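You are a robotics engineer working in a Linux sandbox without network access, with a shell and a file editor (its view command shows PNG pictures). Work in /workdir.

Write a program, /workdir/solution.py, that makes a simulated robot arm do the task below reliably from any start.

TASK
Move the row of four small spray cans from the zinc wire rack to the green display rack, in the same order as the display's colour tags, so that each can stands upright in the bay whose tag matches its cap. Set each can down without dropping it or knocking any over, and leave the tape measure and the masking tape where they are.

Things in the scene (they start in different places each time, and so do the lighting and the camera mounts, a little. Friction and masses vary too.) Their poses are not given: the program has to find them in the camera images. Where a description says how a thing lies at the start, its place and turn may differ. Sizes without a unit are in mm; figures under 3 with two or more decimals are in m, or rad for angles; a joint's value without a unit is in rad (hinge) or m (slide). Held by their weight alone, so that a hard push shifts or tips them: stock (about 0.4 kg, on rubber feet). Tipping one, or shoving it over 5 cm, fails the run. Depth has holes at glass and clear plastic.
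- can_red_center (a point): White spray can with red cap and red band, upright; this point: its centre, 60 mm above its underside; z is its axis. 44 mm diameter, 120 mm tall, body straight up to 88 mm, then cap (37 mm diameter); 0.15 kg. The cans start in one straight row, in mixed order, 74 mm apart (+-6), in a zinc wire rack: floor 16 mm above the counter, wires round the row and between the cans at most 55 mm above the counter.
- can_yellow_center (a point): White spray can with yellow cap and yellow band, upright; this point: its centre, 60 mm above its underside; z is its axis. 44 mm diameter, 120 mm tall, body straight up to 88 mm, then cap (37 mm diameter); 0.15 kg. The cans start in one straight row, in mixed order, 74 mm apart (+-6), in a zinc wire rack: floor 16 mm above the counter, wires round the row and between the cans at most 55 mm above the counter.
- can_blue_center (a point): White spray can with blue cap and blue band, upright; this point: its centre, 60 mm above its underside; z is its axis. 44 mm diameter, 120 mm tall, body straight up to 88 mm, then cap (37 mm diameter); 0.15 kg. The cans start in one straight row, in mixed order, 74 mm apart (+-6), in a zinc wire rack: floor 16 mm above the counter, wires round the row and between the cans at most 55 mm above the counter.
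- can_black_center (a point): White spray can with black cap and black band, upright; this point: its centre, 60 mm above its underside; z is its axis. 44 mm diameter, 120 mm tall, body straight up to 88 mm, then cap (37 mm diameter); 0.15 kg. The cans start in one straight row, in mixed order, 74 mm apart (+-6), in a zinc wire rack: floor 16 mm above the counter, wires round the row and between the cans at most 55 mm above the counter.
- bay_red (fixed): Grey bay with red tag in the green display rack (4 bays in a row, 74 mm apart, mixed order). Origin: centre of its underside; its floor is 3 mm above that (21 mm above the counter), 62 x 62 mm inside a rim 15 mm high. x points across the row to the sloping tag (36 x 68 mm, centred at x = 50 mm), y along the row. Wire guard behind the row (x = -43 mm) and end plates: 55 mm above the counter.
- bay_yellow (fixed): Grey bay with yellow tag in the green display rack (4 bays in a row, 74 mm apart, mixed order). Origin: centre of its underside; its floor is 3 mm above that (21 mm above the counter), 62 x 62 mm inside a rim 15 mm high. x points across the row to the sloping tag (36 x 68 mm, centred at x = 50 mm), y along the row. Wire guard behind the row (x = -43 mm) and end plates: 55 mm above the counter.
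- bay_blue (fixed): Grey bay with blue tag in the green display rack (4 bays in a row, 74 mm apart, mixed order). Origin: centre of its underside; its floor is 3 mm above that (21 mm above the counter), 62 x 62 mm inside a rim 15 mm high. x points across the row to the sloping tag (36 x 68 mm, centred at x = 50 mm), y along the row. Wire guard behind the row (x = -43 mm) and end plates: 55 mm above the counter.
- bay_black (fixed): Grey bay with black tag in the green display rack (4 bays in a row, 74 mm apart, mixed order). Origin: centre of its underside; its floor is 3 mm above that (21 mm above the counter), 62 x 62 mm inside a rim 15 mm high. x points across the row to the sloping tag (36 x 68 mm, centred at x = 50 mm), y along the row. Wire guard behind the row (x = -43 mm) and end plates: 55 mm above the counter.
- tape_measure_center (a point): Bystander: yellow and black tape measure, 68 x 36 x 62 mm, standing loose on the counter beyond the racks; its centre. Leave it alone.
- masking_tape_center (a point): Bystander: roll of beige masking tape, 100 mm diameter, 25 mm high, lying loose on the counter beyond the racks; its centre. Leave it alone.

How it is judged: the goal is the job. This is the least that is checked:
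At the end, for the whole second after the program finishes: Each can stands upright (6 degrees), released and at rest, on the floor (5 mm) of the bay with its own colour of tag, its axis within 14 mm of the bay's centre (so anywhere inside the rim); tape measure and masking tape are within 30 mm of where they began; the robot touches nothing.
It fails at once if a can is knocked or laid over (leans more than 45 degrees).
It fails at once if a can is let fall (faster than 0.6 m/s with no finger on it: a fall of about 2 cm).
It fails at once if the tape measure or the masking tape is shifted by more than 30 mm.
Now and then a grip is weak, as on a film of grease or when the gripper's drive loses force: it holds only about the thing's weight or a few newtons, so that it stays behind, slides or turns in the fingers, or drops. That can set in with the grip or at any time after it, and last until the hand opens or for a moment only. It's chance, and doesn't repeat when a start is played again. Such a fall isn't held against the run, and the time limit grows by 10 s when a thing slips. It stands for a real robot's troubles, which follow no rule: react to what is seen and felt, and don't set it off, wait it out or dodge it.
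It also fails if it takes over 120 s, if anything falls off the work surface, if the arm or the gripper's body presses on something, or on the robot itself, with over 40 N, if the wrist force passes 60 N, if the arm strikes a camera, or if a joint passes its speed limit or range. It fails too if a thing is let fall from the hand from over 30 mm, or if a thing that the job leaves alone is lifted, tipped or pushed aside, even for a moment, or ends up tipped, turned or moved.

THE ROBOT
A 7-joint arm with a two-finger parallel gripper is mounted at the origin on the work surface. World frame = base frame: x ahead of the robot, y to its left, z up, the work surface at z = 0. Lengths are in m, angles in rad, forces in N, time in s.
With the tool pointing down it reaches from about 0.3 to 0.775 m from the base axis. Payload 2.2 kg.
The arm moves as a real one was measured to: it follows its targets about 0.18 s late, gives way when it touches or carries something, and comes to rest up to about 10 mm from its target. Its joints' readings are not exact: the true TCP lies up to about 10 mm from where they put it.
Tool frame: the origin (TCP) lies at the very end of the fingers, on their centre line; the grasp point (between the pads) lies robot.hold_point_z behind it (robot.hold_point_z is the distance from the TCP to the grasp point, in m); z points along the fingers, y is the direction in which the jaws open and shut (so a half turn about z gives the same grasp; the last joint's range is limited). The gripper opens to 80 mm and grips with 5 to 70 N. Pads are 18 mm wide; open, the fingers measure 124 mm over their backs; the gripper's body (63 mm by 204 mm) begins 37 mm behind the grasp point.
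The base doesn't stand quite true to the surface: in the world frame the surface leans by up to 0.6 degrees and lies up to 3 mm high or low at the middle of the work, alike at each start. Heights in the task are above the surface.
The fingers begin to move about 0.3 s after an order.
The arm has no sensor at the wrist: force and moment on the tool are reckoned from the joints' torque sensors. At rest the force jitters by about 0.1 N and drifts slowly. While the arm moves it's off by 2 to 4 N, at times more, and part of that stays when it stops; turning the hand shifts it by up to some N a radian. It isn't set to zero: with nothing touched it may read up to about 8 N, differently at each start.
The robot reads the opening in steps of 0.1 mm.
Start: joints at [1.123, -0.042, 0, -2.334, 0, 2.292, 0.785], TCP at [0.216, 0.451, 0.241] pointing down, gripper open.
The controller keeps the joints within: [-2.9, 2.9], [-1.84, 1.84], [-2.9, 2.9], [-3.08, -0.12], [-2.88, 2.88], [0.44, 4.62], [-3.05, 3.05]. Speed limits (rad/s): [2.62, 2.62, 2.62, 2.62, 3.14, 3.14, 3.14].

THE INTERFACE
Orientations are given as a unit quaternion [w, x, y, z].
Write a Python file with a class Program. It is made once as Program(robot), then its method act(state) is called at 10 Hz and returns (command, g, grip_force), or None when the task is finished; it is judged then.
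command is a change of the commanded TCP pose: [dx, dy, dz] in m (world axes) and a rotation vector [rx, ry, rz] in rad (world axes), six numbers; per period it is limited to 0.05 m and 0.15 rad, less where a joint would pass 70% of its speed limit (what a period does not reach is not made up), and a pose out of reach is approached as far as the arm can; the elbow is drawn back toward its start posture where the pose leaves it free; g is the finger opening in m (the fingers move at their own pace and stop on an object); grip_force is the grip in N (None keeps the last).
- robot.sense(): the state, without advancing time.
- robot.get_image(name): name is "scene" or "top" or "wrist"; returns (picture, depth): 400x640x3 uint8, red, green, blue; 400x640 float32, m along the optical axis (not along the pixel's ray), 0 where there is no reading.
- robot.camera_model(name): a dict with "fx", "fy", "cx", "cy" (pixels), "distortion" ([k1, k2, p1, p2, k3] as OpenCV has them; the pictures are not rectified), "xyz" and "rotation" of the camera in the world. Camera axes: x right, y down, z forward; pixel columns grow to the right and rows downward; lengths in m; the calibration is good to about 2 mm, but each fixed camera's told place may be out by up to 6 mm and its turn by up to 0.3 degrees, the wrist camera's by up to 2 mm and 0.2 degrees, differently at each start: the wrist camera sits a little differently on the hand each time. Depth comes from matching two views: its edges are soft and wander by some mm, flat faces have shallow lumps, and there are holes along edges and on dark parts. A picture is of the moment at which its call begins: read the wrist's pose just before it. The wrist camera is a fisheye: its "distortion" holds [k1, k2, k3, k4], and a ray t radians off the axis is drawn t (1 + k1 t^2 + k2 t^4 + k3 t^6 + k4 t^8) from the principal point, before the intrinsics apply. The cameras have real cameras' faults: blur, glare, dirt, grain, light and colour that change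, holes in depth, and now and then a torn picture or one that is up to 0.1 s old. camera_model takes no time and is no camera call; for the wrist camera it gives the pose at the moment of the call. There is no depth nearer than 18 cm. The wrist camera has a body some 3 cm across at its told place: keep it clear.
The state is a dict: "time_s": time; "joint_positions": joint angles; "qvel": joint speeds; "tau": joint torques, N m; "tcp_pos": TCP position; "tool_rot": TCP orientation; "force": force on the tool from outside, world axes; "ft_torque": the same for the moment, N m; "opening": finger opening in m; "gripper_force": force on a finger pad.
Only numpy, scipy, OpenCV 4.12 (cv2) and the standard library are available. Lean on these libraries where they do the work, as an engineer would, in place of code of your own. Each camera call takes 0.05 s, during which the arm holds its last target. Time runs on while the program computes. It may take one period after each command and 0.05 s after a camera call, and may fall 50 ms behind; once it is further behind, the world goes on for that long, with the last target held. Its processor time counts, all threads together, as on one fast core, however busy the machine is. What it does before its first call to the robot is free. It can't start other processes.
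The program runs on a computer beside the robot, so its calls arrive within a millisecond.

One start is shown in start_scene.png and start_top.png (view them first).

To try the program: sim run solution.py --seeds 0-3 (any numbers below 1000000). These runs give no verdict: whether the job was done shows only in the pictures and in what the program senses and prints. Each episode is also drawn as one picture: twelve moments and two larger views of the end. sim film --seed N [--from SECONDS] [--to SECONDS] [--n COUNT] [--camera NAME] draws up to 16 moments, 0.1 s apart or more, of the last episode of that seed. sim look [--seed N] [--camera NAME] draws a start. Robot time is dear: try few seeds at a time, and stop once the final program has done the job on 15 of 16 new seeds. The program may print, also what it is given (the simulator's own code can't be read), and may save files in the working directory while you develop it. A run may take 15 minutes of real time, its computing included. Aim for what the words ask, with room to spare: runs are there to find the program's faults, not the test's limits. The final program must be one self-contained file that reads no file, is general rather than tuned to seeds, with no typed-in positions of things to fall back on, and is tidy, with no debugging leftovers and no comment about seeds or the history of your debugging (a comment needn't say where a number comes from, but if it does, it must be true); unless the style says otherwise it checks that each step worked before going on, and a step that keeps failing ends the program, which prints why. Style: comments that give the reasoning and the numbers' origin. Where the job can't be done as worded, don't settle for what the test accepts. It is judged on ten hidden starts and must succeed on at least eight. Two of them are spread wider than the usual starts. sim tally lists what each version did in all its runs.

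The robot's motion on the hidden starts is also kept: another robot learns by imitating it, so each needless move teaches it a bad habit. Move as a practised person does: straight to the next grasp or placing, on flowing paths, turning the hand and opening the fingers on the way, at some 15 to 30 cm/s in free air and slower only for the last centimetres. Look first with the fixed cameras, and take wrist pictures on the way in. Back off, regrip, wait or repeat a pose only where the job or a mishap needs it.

View /workdir/start_scene.png

View /workdir/start_top.png

```bash
cd /workdir; ls -la; sim --help; sim run --help; sim look --help; nproc; python3 -c "import matplotlib; print('mpl')"
```

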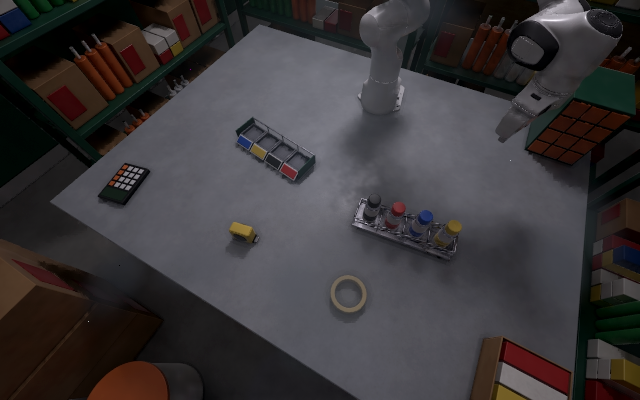

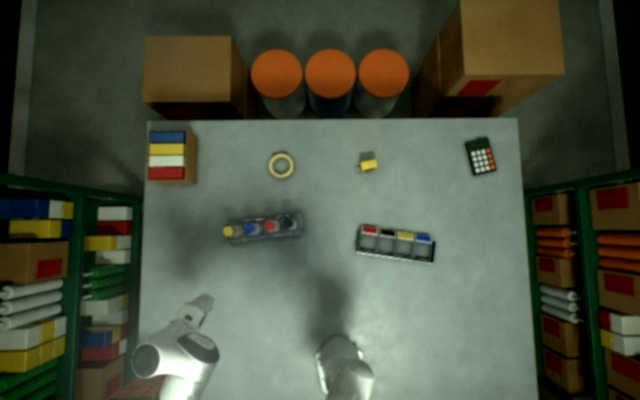

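```text
total 596
drwxr-xr-x  3 agent agent   4096 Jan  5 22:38 .
drwxr-xr-x 23 root  root    4096 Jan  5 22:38 ..
drwxr-xr-x  2 agent agent   4096 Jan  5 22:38 pics
-rw-r--r--  1 agent agent 268604 Jan  1  1970 start_scene.png
-rw-r--r--  1 agent agent 323944 Jan  1  1970 start_top.png
usage: sim [-h] {run,look,film,tally} ...

positional arguments:
  {run,look,film,tally}

options:
  -h, --help            show this help message and exit
usage: sim run [-h] [--seeds SEEDS] [--film] program

positional arguments:
  program

options:
  -h, --help     show this help message and exit
  --seeds SEEDS
  --film
usage: sim look [-h] [--seed SEED] [--camera CAMERA]

options:
  -h, --help       show this help message and exit
  --seed SEED
  --camera CAMERA
4
Traceback (most recent call last):
  File "<string>", line 1, in <module>
    import matplotlib; print('mpl')
    ^^^^^^^^^^^^^^^^^
ModuleNotFoundError: No module named 'matplotlib'
```

```bash
cd /workdir; mkdir -p d; cat > cap.py <<'E'
import numpy as np, pickle, glob
class Program:
    def __init__(s, r):
        s.r=r
    def act(s, st):
        r=s.r
        D={'st':st}
        for n in ('scene','top','wrist'):
            m=r.camera_model(n); D[n]=(m,)+tuple(r.get_image(n)); print(n,m)
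        print(st, r.hold_point_z, [a for a in dir(r) if a[0]!='_'])
        import time
        f='d/cap_%d.pkl'%int(abs(D['top'][0]['xyz'][0])*1e7); print(f)
        pickle.dump(D,open(f,'wb'))
        return None
E
sim run cap.py --seeds 0; ls d pics; sim tally
```

```bash
cd /workdir; for s in 1 2 3 4 5 6; do sim look --seed $s --camera scene; done; sim look --seed 1 --camera wrist; sim look --seed 2
```

```text
seed 0: ran (1.45 s)
  peaks (forces smoothed over 0.04 s; joint_speed as a share of its limit): {'wrist_N': 0.04, 'joint_speed': 0.0}
  printed:
    scene {'fx': 280.5925925925926, 'fy': 280.5925925925926, 'cx': 319.5, 'cy': 199.5, 'distortion': array([ 0.003 , -0.0001,  0.    ,  0.    ,  0.    ]), 'xyz': array([0.97521844, 0.22431653, 0.81348594]), 'rotation': array([-0.14154003,  0.48284473,  0.83266538, -0.23129148])}
    top {'fx': 289.3555555555556, 'fy': 289.3555555555556, 'cx': 334.23333333333335, 'cy': 202.5888888888889, 'distortion': array([0., 0., 0., 0., 0.]), 'xyz': array([0.47600911, 0.00270708, 1.23214576]), 'rotation': array([-0.03694148,  0.71005637, -0.70250206,  0.03075932])}
    wrist {'fx': 299.52, 'fy': 299.62399999999997, 'cx': 315.264, 'cy': 216.32, 'distortion': array([-0.02263,  0.00157, -0.00204, -0.     ]), 'xyz': array([0.24927065, 0.52744716, 0.3343945 ]), 'rotation': array([ 0.18732068,  0.95689608, -0.21777879, -0.04281646])}
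    {'time_s': 0.0, 'joint_positions': array([ 1.12288911e+00, -4.26254233e-02,  1.11770948e-04, -2.33349279e+00,
           -1.40690632e-07,  2.29220315e+00,  7.85420441e-01]), 'qvel': array([-1.36161730e-03, -1.15475939e-03, -1.21568454e-03, -7.66054154e-04,
            6.54872864e-04,  2.28251366e-03,  2.55077743e-05]), 'tau': array([ 5.01206170e-01, -2.88788619e+01,  5.31431650e-01,  2.09438819e+01,
            6.41881048e-01,  1.61487050e+00,  7.61773714e-03]), 'tcp_pos': array([0.21663359, 0.45100032, 0.24194213]), 'tool_rot': array([-3.53570877e-04,  8.46463197e-01,  5.32446814e-01,  5.66635725e-04]), 'force': array([ 2.48249041,  3.3444067 , -5.51085543]), 'ft_torque': array([ 0.39884537, -0.63885043, -0.209576  ]), 'gripper_force': 0.0, 'opening': 0.080504} 0.0088 ['IKError', 'camera_model', 'get_image', 'hold_point_z', 'sense']
    d/cap_4760091.pkl
1 run
d:
cap_4760091.pkl

pics:
version 1, cap.py: 1 runs, on seeds 0; peak wrist force 0 N, highest fall 0 mm, largest shift of a thing to be left alone 0 mm
The program as it stands hasn't run.
```

```text
picture: /workdir/pics/look_1.png
picture: /workdir/pics/look_2.png
picture: /workdir/pics/look_3.png
picture: /workdir/pics/look_4.png
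picture: /workdir/pics/look_5.png
picture: /workdir/pics/look_6.png
picture: /workdir/pics/look_7.png
picture: /workdir/pics/look_8.png
```

```bash
cd /workdir; python3 -c "
import cv2,numpy as np
I=[cv2.imread(f'pics/look_{i}.png') for i in range(1,9)]
print([i.shape for i in I])
I=[cv2.resize(i,(640,400)) for i in I]
cv2.imwrite('v.png',np.vstack([np.hstack(I[i:i+2]) for i in range(0,8,2)]))
import pickle
D=pickle.load(open('d/cap_4760091.pkl','rb'))
o=[]
for n in ('scene','top','wrist'):
    m,im,d=D[n]
    c=cv2.applyColorMap(np.uint8(d*1000%256),cv2.COLORMAP_JET);c[d==0]=0
    o.append(np.hstack([im[...,::-1],c]))
cv2.imwrite('v2.png',np.vstack(o))
"
```

View /workdir/v.png

View /workdir/v2.png

```text
[(400, 640, 3), (400, 640, 3), (400, 640, 3), (400, 640, 3), (400, 640, 3), (400, 640, 3), (400, 640, 3), (400, 640, 3)]
```

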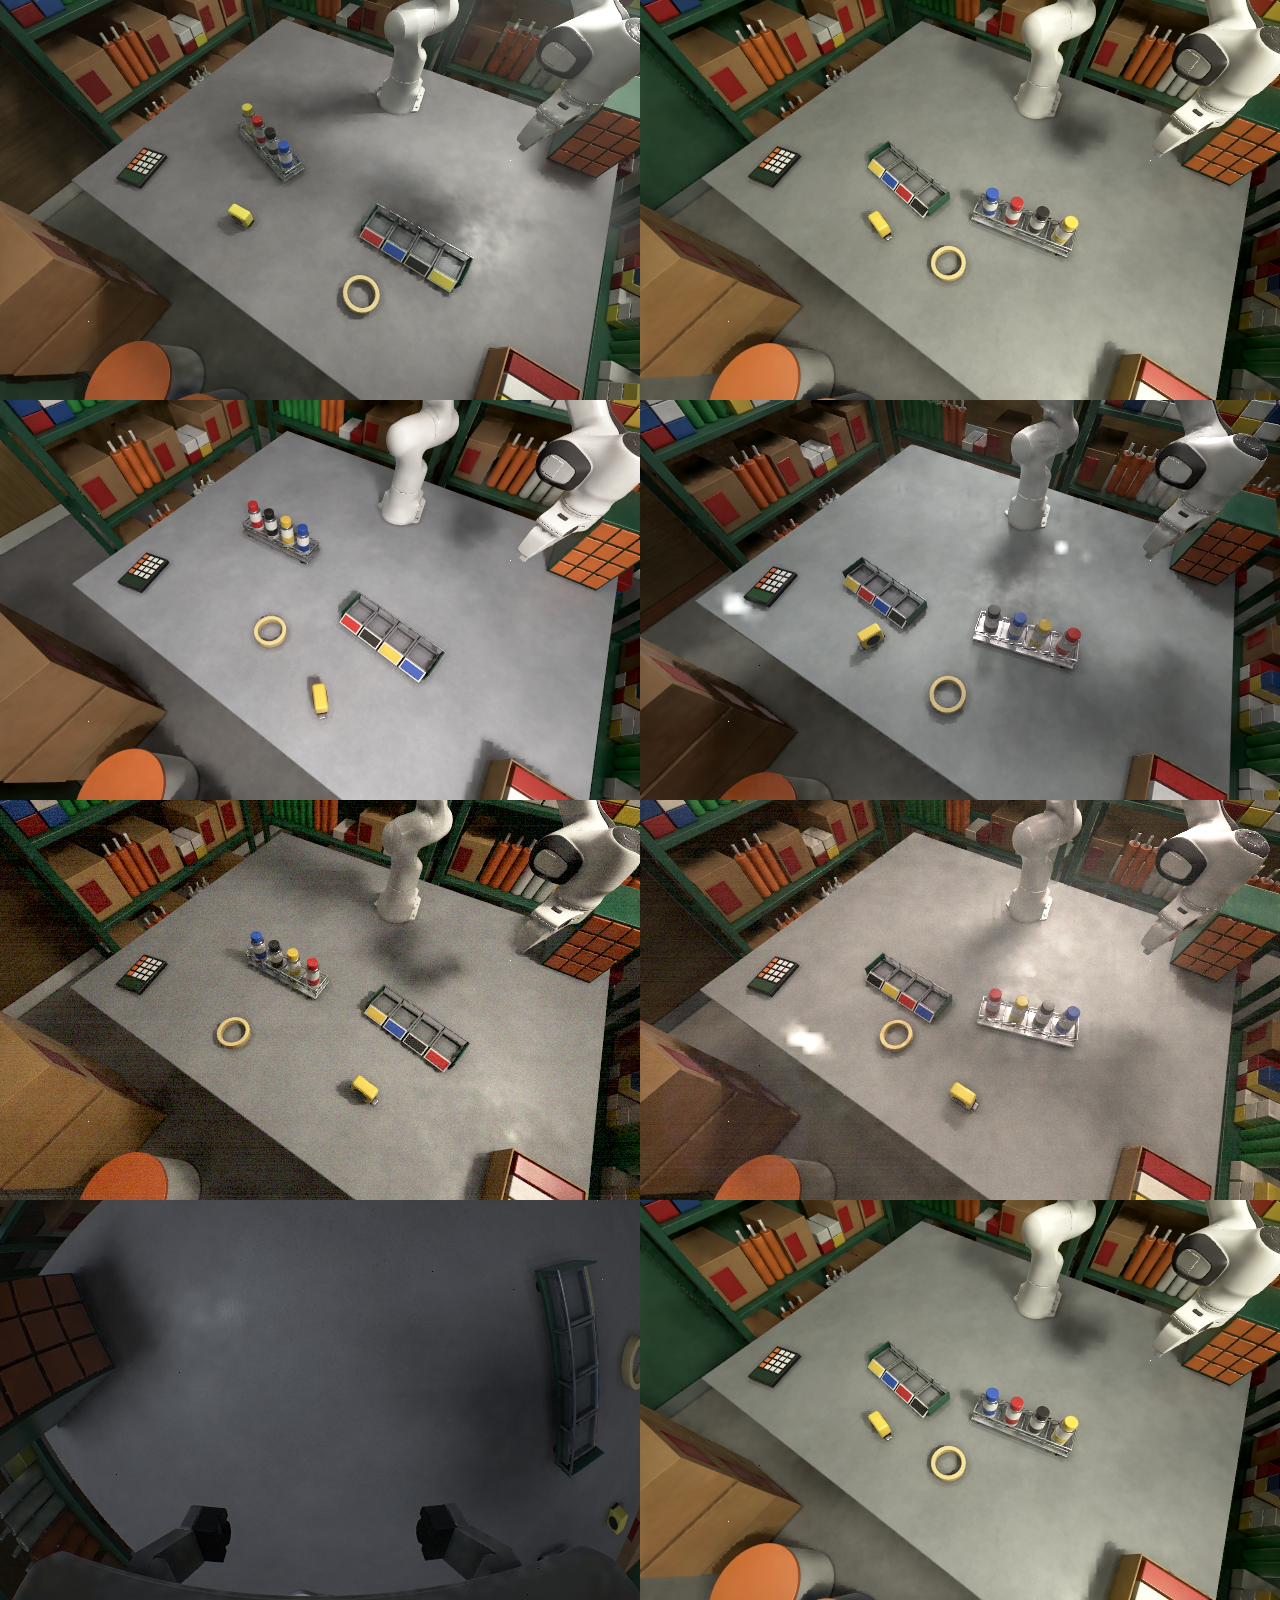

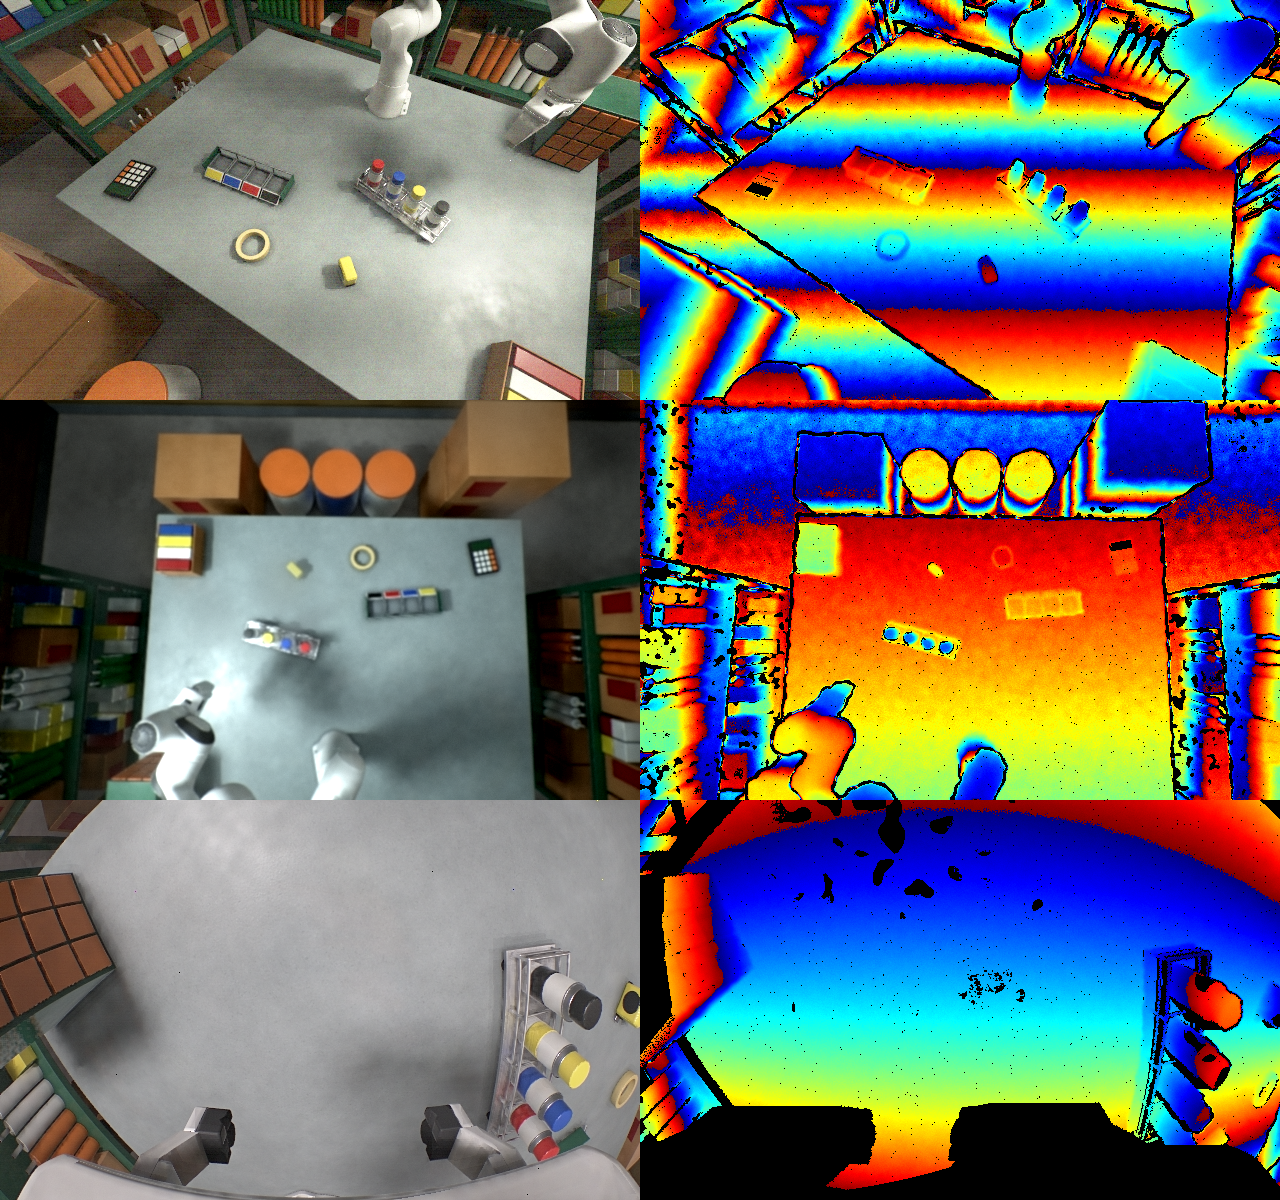

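```bash
cd /workdir; cat > cap.py <<'E'
import numpy as np, pickle
class Program:
    def __init__(s, r):
        s.r=r
    def act(s, st):
        r=s.r
        D={'st':st}
        for n in ('scene','top','wrist'):
            m=r.camera_model(n); D[n]=(m,)+tuple(r.get_image(n))
        f='d/cap_%d.pkl'%int(abs(D['top'][0]['xyz'][0])*1e7); print(f, r.sense()['time_s'])
        pickle.dump(D,open(f,'wb'))
        return None
E
sim run cap.py --seeds 1-15 | grep -E 'seed|cap_'
cat > common.py <<'E'
import numpy as np, cv2, pickle, glob
from scipy.spatial.transform import Rotation as Ro
def rot(q): return Ro.from_quat(np.roll(q,-1))
def K(m): return np.array([[m['fx'],0,m['cx']],[0,m['fy'],m['cy']],[0,0,1]])
def rays(m):
    uv=np.stack(np.meshgrid(np.arange(640.),np.arange(400.)),-1).reshape(-1,1,2)
    d=np.array(m['distortion'])
    f=cv2.fisheye.undistortPoints if len(d)==4 else cv2.undistortPoints
    xy=f(uv,K(m),d).reshape(400,640,2)
    return np.dstack([xy,np.ones((400,640))])
def cloud(m,d): return (rays(m)*d[...,None])@rot(m['rotation']).as_matrix().T+m['xyz']
def proj(m,P):
    c=(P.reshape(-1,3)-m['xyz'])@rot(m['rotation']).as_matrix()
    d=np.array(m['distortion'])
    f=cv2.fisheye.projectPoints if len(d)==4 else cv2.projectPoints
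    return f(c.reshape(-1,1,3),np.zeros(3),np.zeros(3),K(m),d)[0].reshape(P.shape[:-1]+(2,))
def ortho(m,im,z,x0,x1,y0,y1,s):
    X,Y=np.meshgrid(np.arange(x1,x0,-s),np.arange(y1,y0,-s),indexing='ij')
    uv=proj(m,np.dstack([X,Y,X*0+z])).astype(np.float32)
    return cv2.remap(im,uv[...,0],uv[...,1],cv2.INTER_LINEAR)
E
python3 -c "
from common import *
o=[]
for f in sorted(glob.glob('d/cap*'))[:4]:
    D=pickle.load(open(f,'rb'));r=[]
    for n in ('scene','top'):
        m,im,d=D[n];P=cloud(m,d)
        k=(d>0)&(abs(P[...,2])<.02)&(abs(P[...,0]-.5)<.3)&(abs(P[...,1])<.45)
        Q=P[k];A=np.c_[Q[:,0]-.5,Q[:,1],np.ones(len(Q))];c=np.linalg.lstsq(A,Q[:,2],rcond=None)[0];print(n,c.round(4),np.std(A@c-Q[:,2]))
        h=P[...,2]-(P[...,0]-.5)*c[0]-P[...,1]*c[1]-c[2]
        hc=cv2.applyColorMap(np.uint8(np.clip(h*3000+20,0,255)),cv2.COLORMAP_JET);hc[d==0]=0
        r+=[ortho(m,im[...,::-1].copy(),.03,.25,.85,-.5,.5,.002),ortho(m,hc,.03,.25,.85,-.5,.5,.002)]
    o.append(np.hstack(r))
cv2.imwrite('v.png',np.vstack(o))
"
```

View /workdir/v.png

```text
seed 1: ran (1.45 s)
    d/cap_4753993.pkl 0.15
seed 2: ran (1.45 s)
    d/cap_4732163.pkl 0.15
seed 3: ran (1.45 s)
    d/cap_5020655.pkl 0.15
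seed 4: ran (1.45 s)
    d/cap_4920486.pkl 0.15
seed 5: ran (1.45 s)
    d/cap_4791853.pkl 0.15
seed 6: ran (1.45 s)
    d/cap_4710522.pkl 0.15
seed 7: ran (1.45 s)
    d/cap_4602475.pkl 0.15
seed 8: ran (1.45 s)
    d/cap_4753122.pkl 0.15
seed 9: ran (1.45 s)
    d/cap_4901094.pkl 0.15
seed 10: ran (1.45 s)
    d/cap_4717123.pkl 0.15
seed 11: ran (1.45 s)
    d/cap_4866932.pkl 0.15
seed 12: ran (1.45 s)
    d/cap_4837022.pkl 0.15
seed 13: ran (1.45 s)
    d/cap_4994297.pkl 0.15
seed 14: ran (1.45 s)
    d/cap_5046036.pkl 0.15
seed 15: ran (1.45 s)
    d/cap_5050397.pkl 0.15
scene [-0.0003  0.0077  0.0038] 0.002952517769536298
top [ 0.0107  0.0073 -0.0055] 0.00611648736595658
scene [0.0038 0.0085 0.0067] 0.0025519166050957417
top [0.0048 0.004  0.0037] 0.003529658086790525
scene [0.004  0.0077 0.0015] 0.003977320048351411
top [ 0.0002  0.0085 -0.0008] 0.005394090394184868
scene [0.0019 0.0093 0.0012] 0.004171036433040706
top [0.0044 0.0081 0.0026] 0.003798394903002062
```

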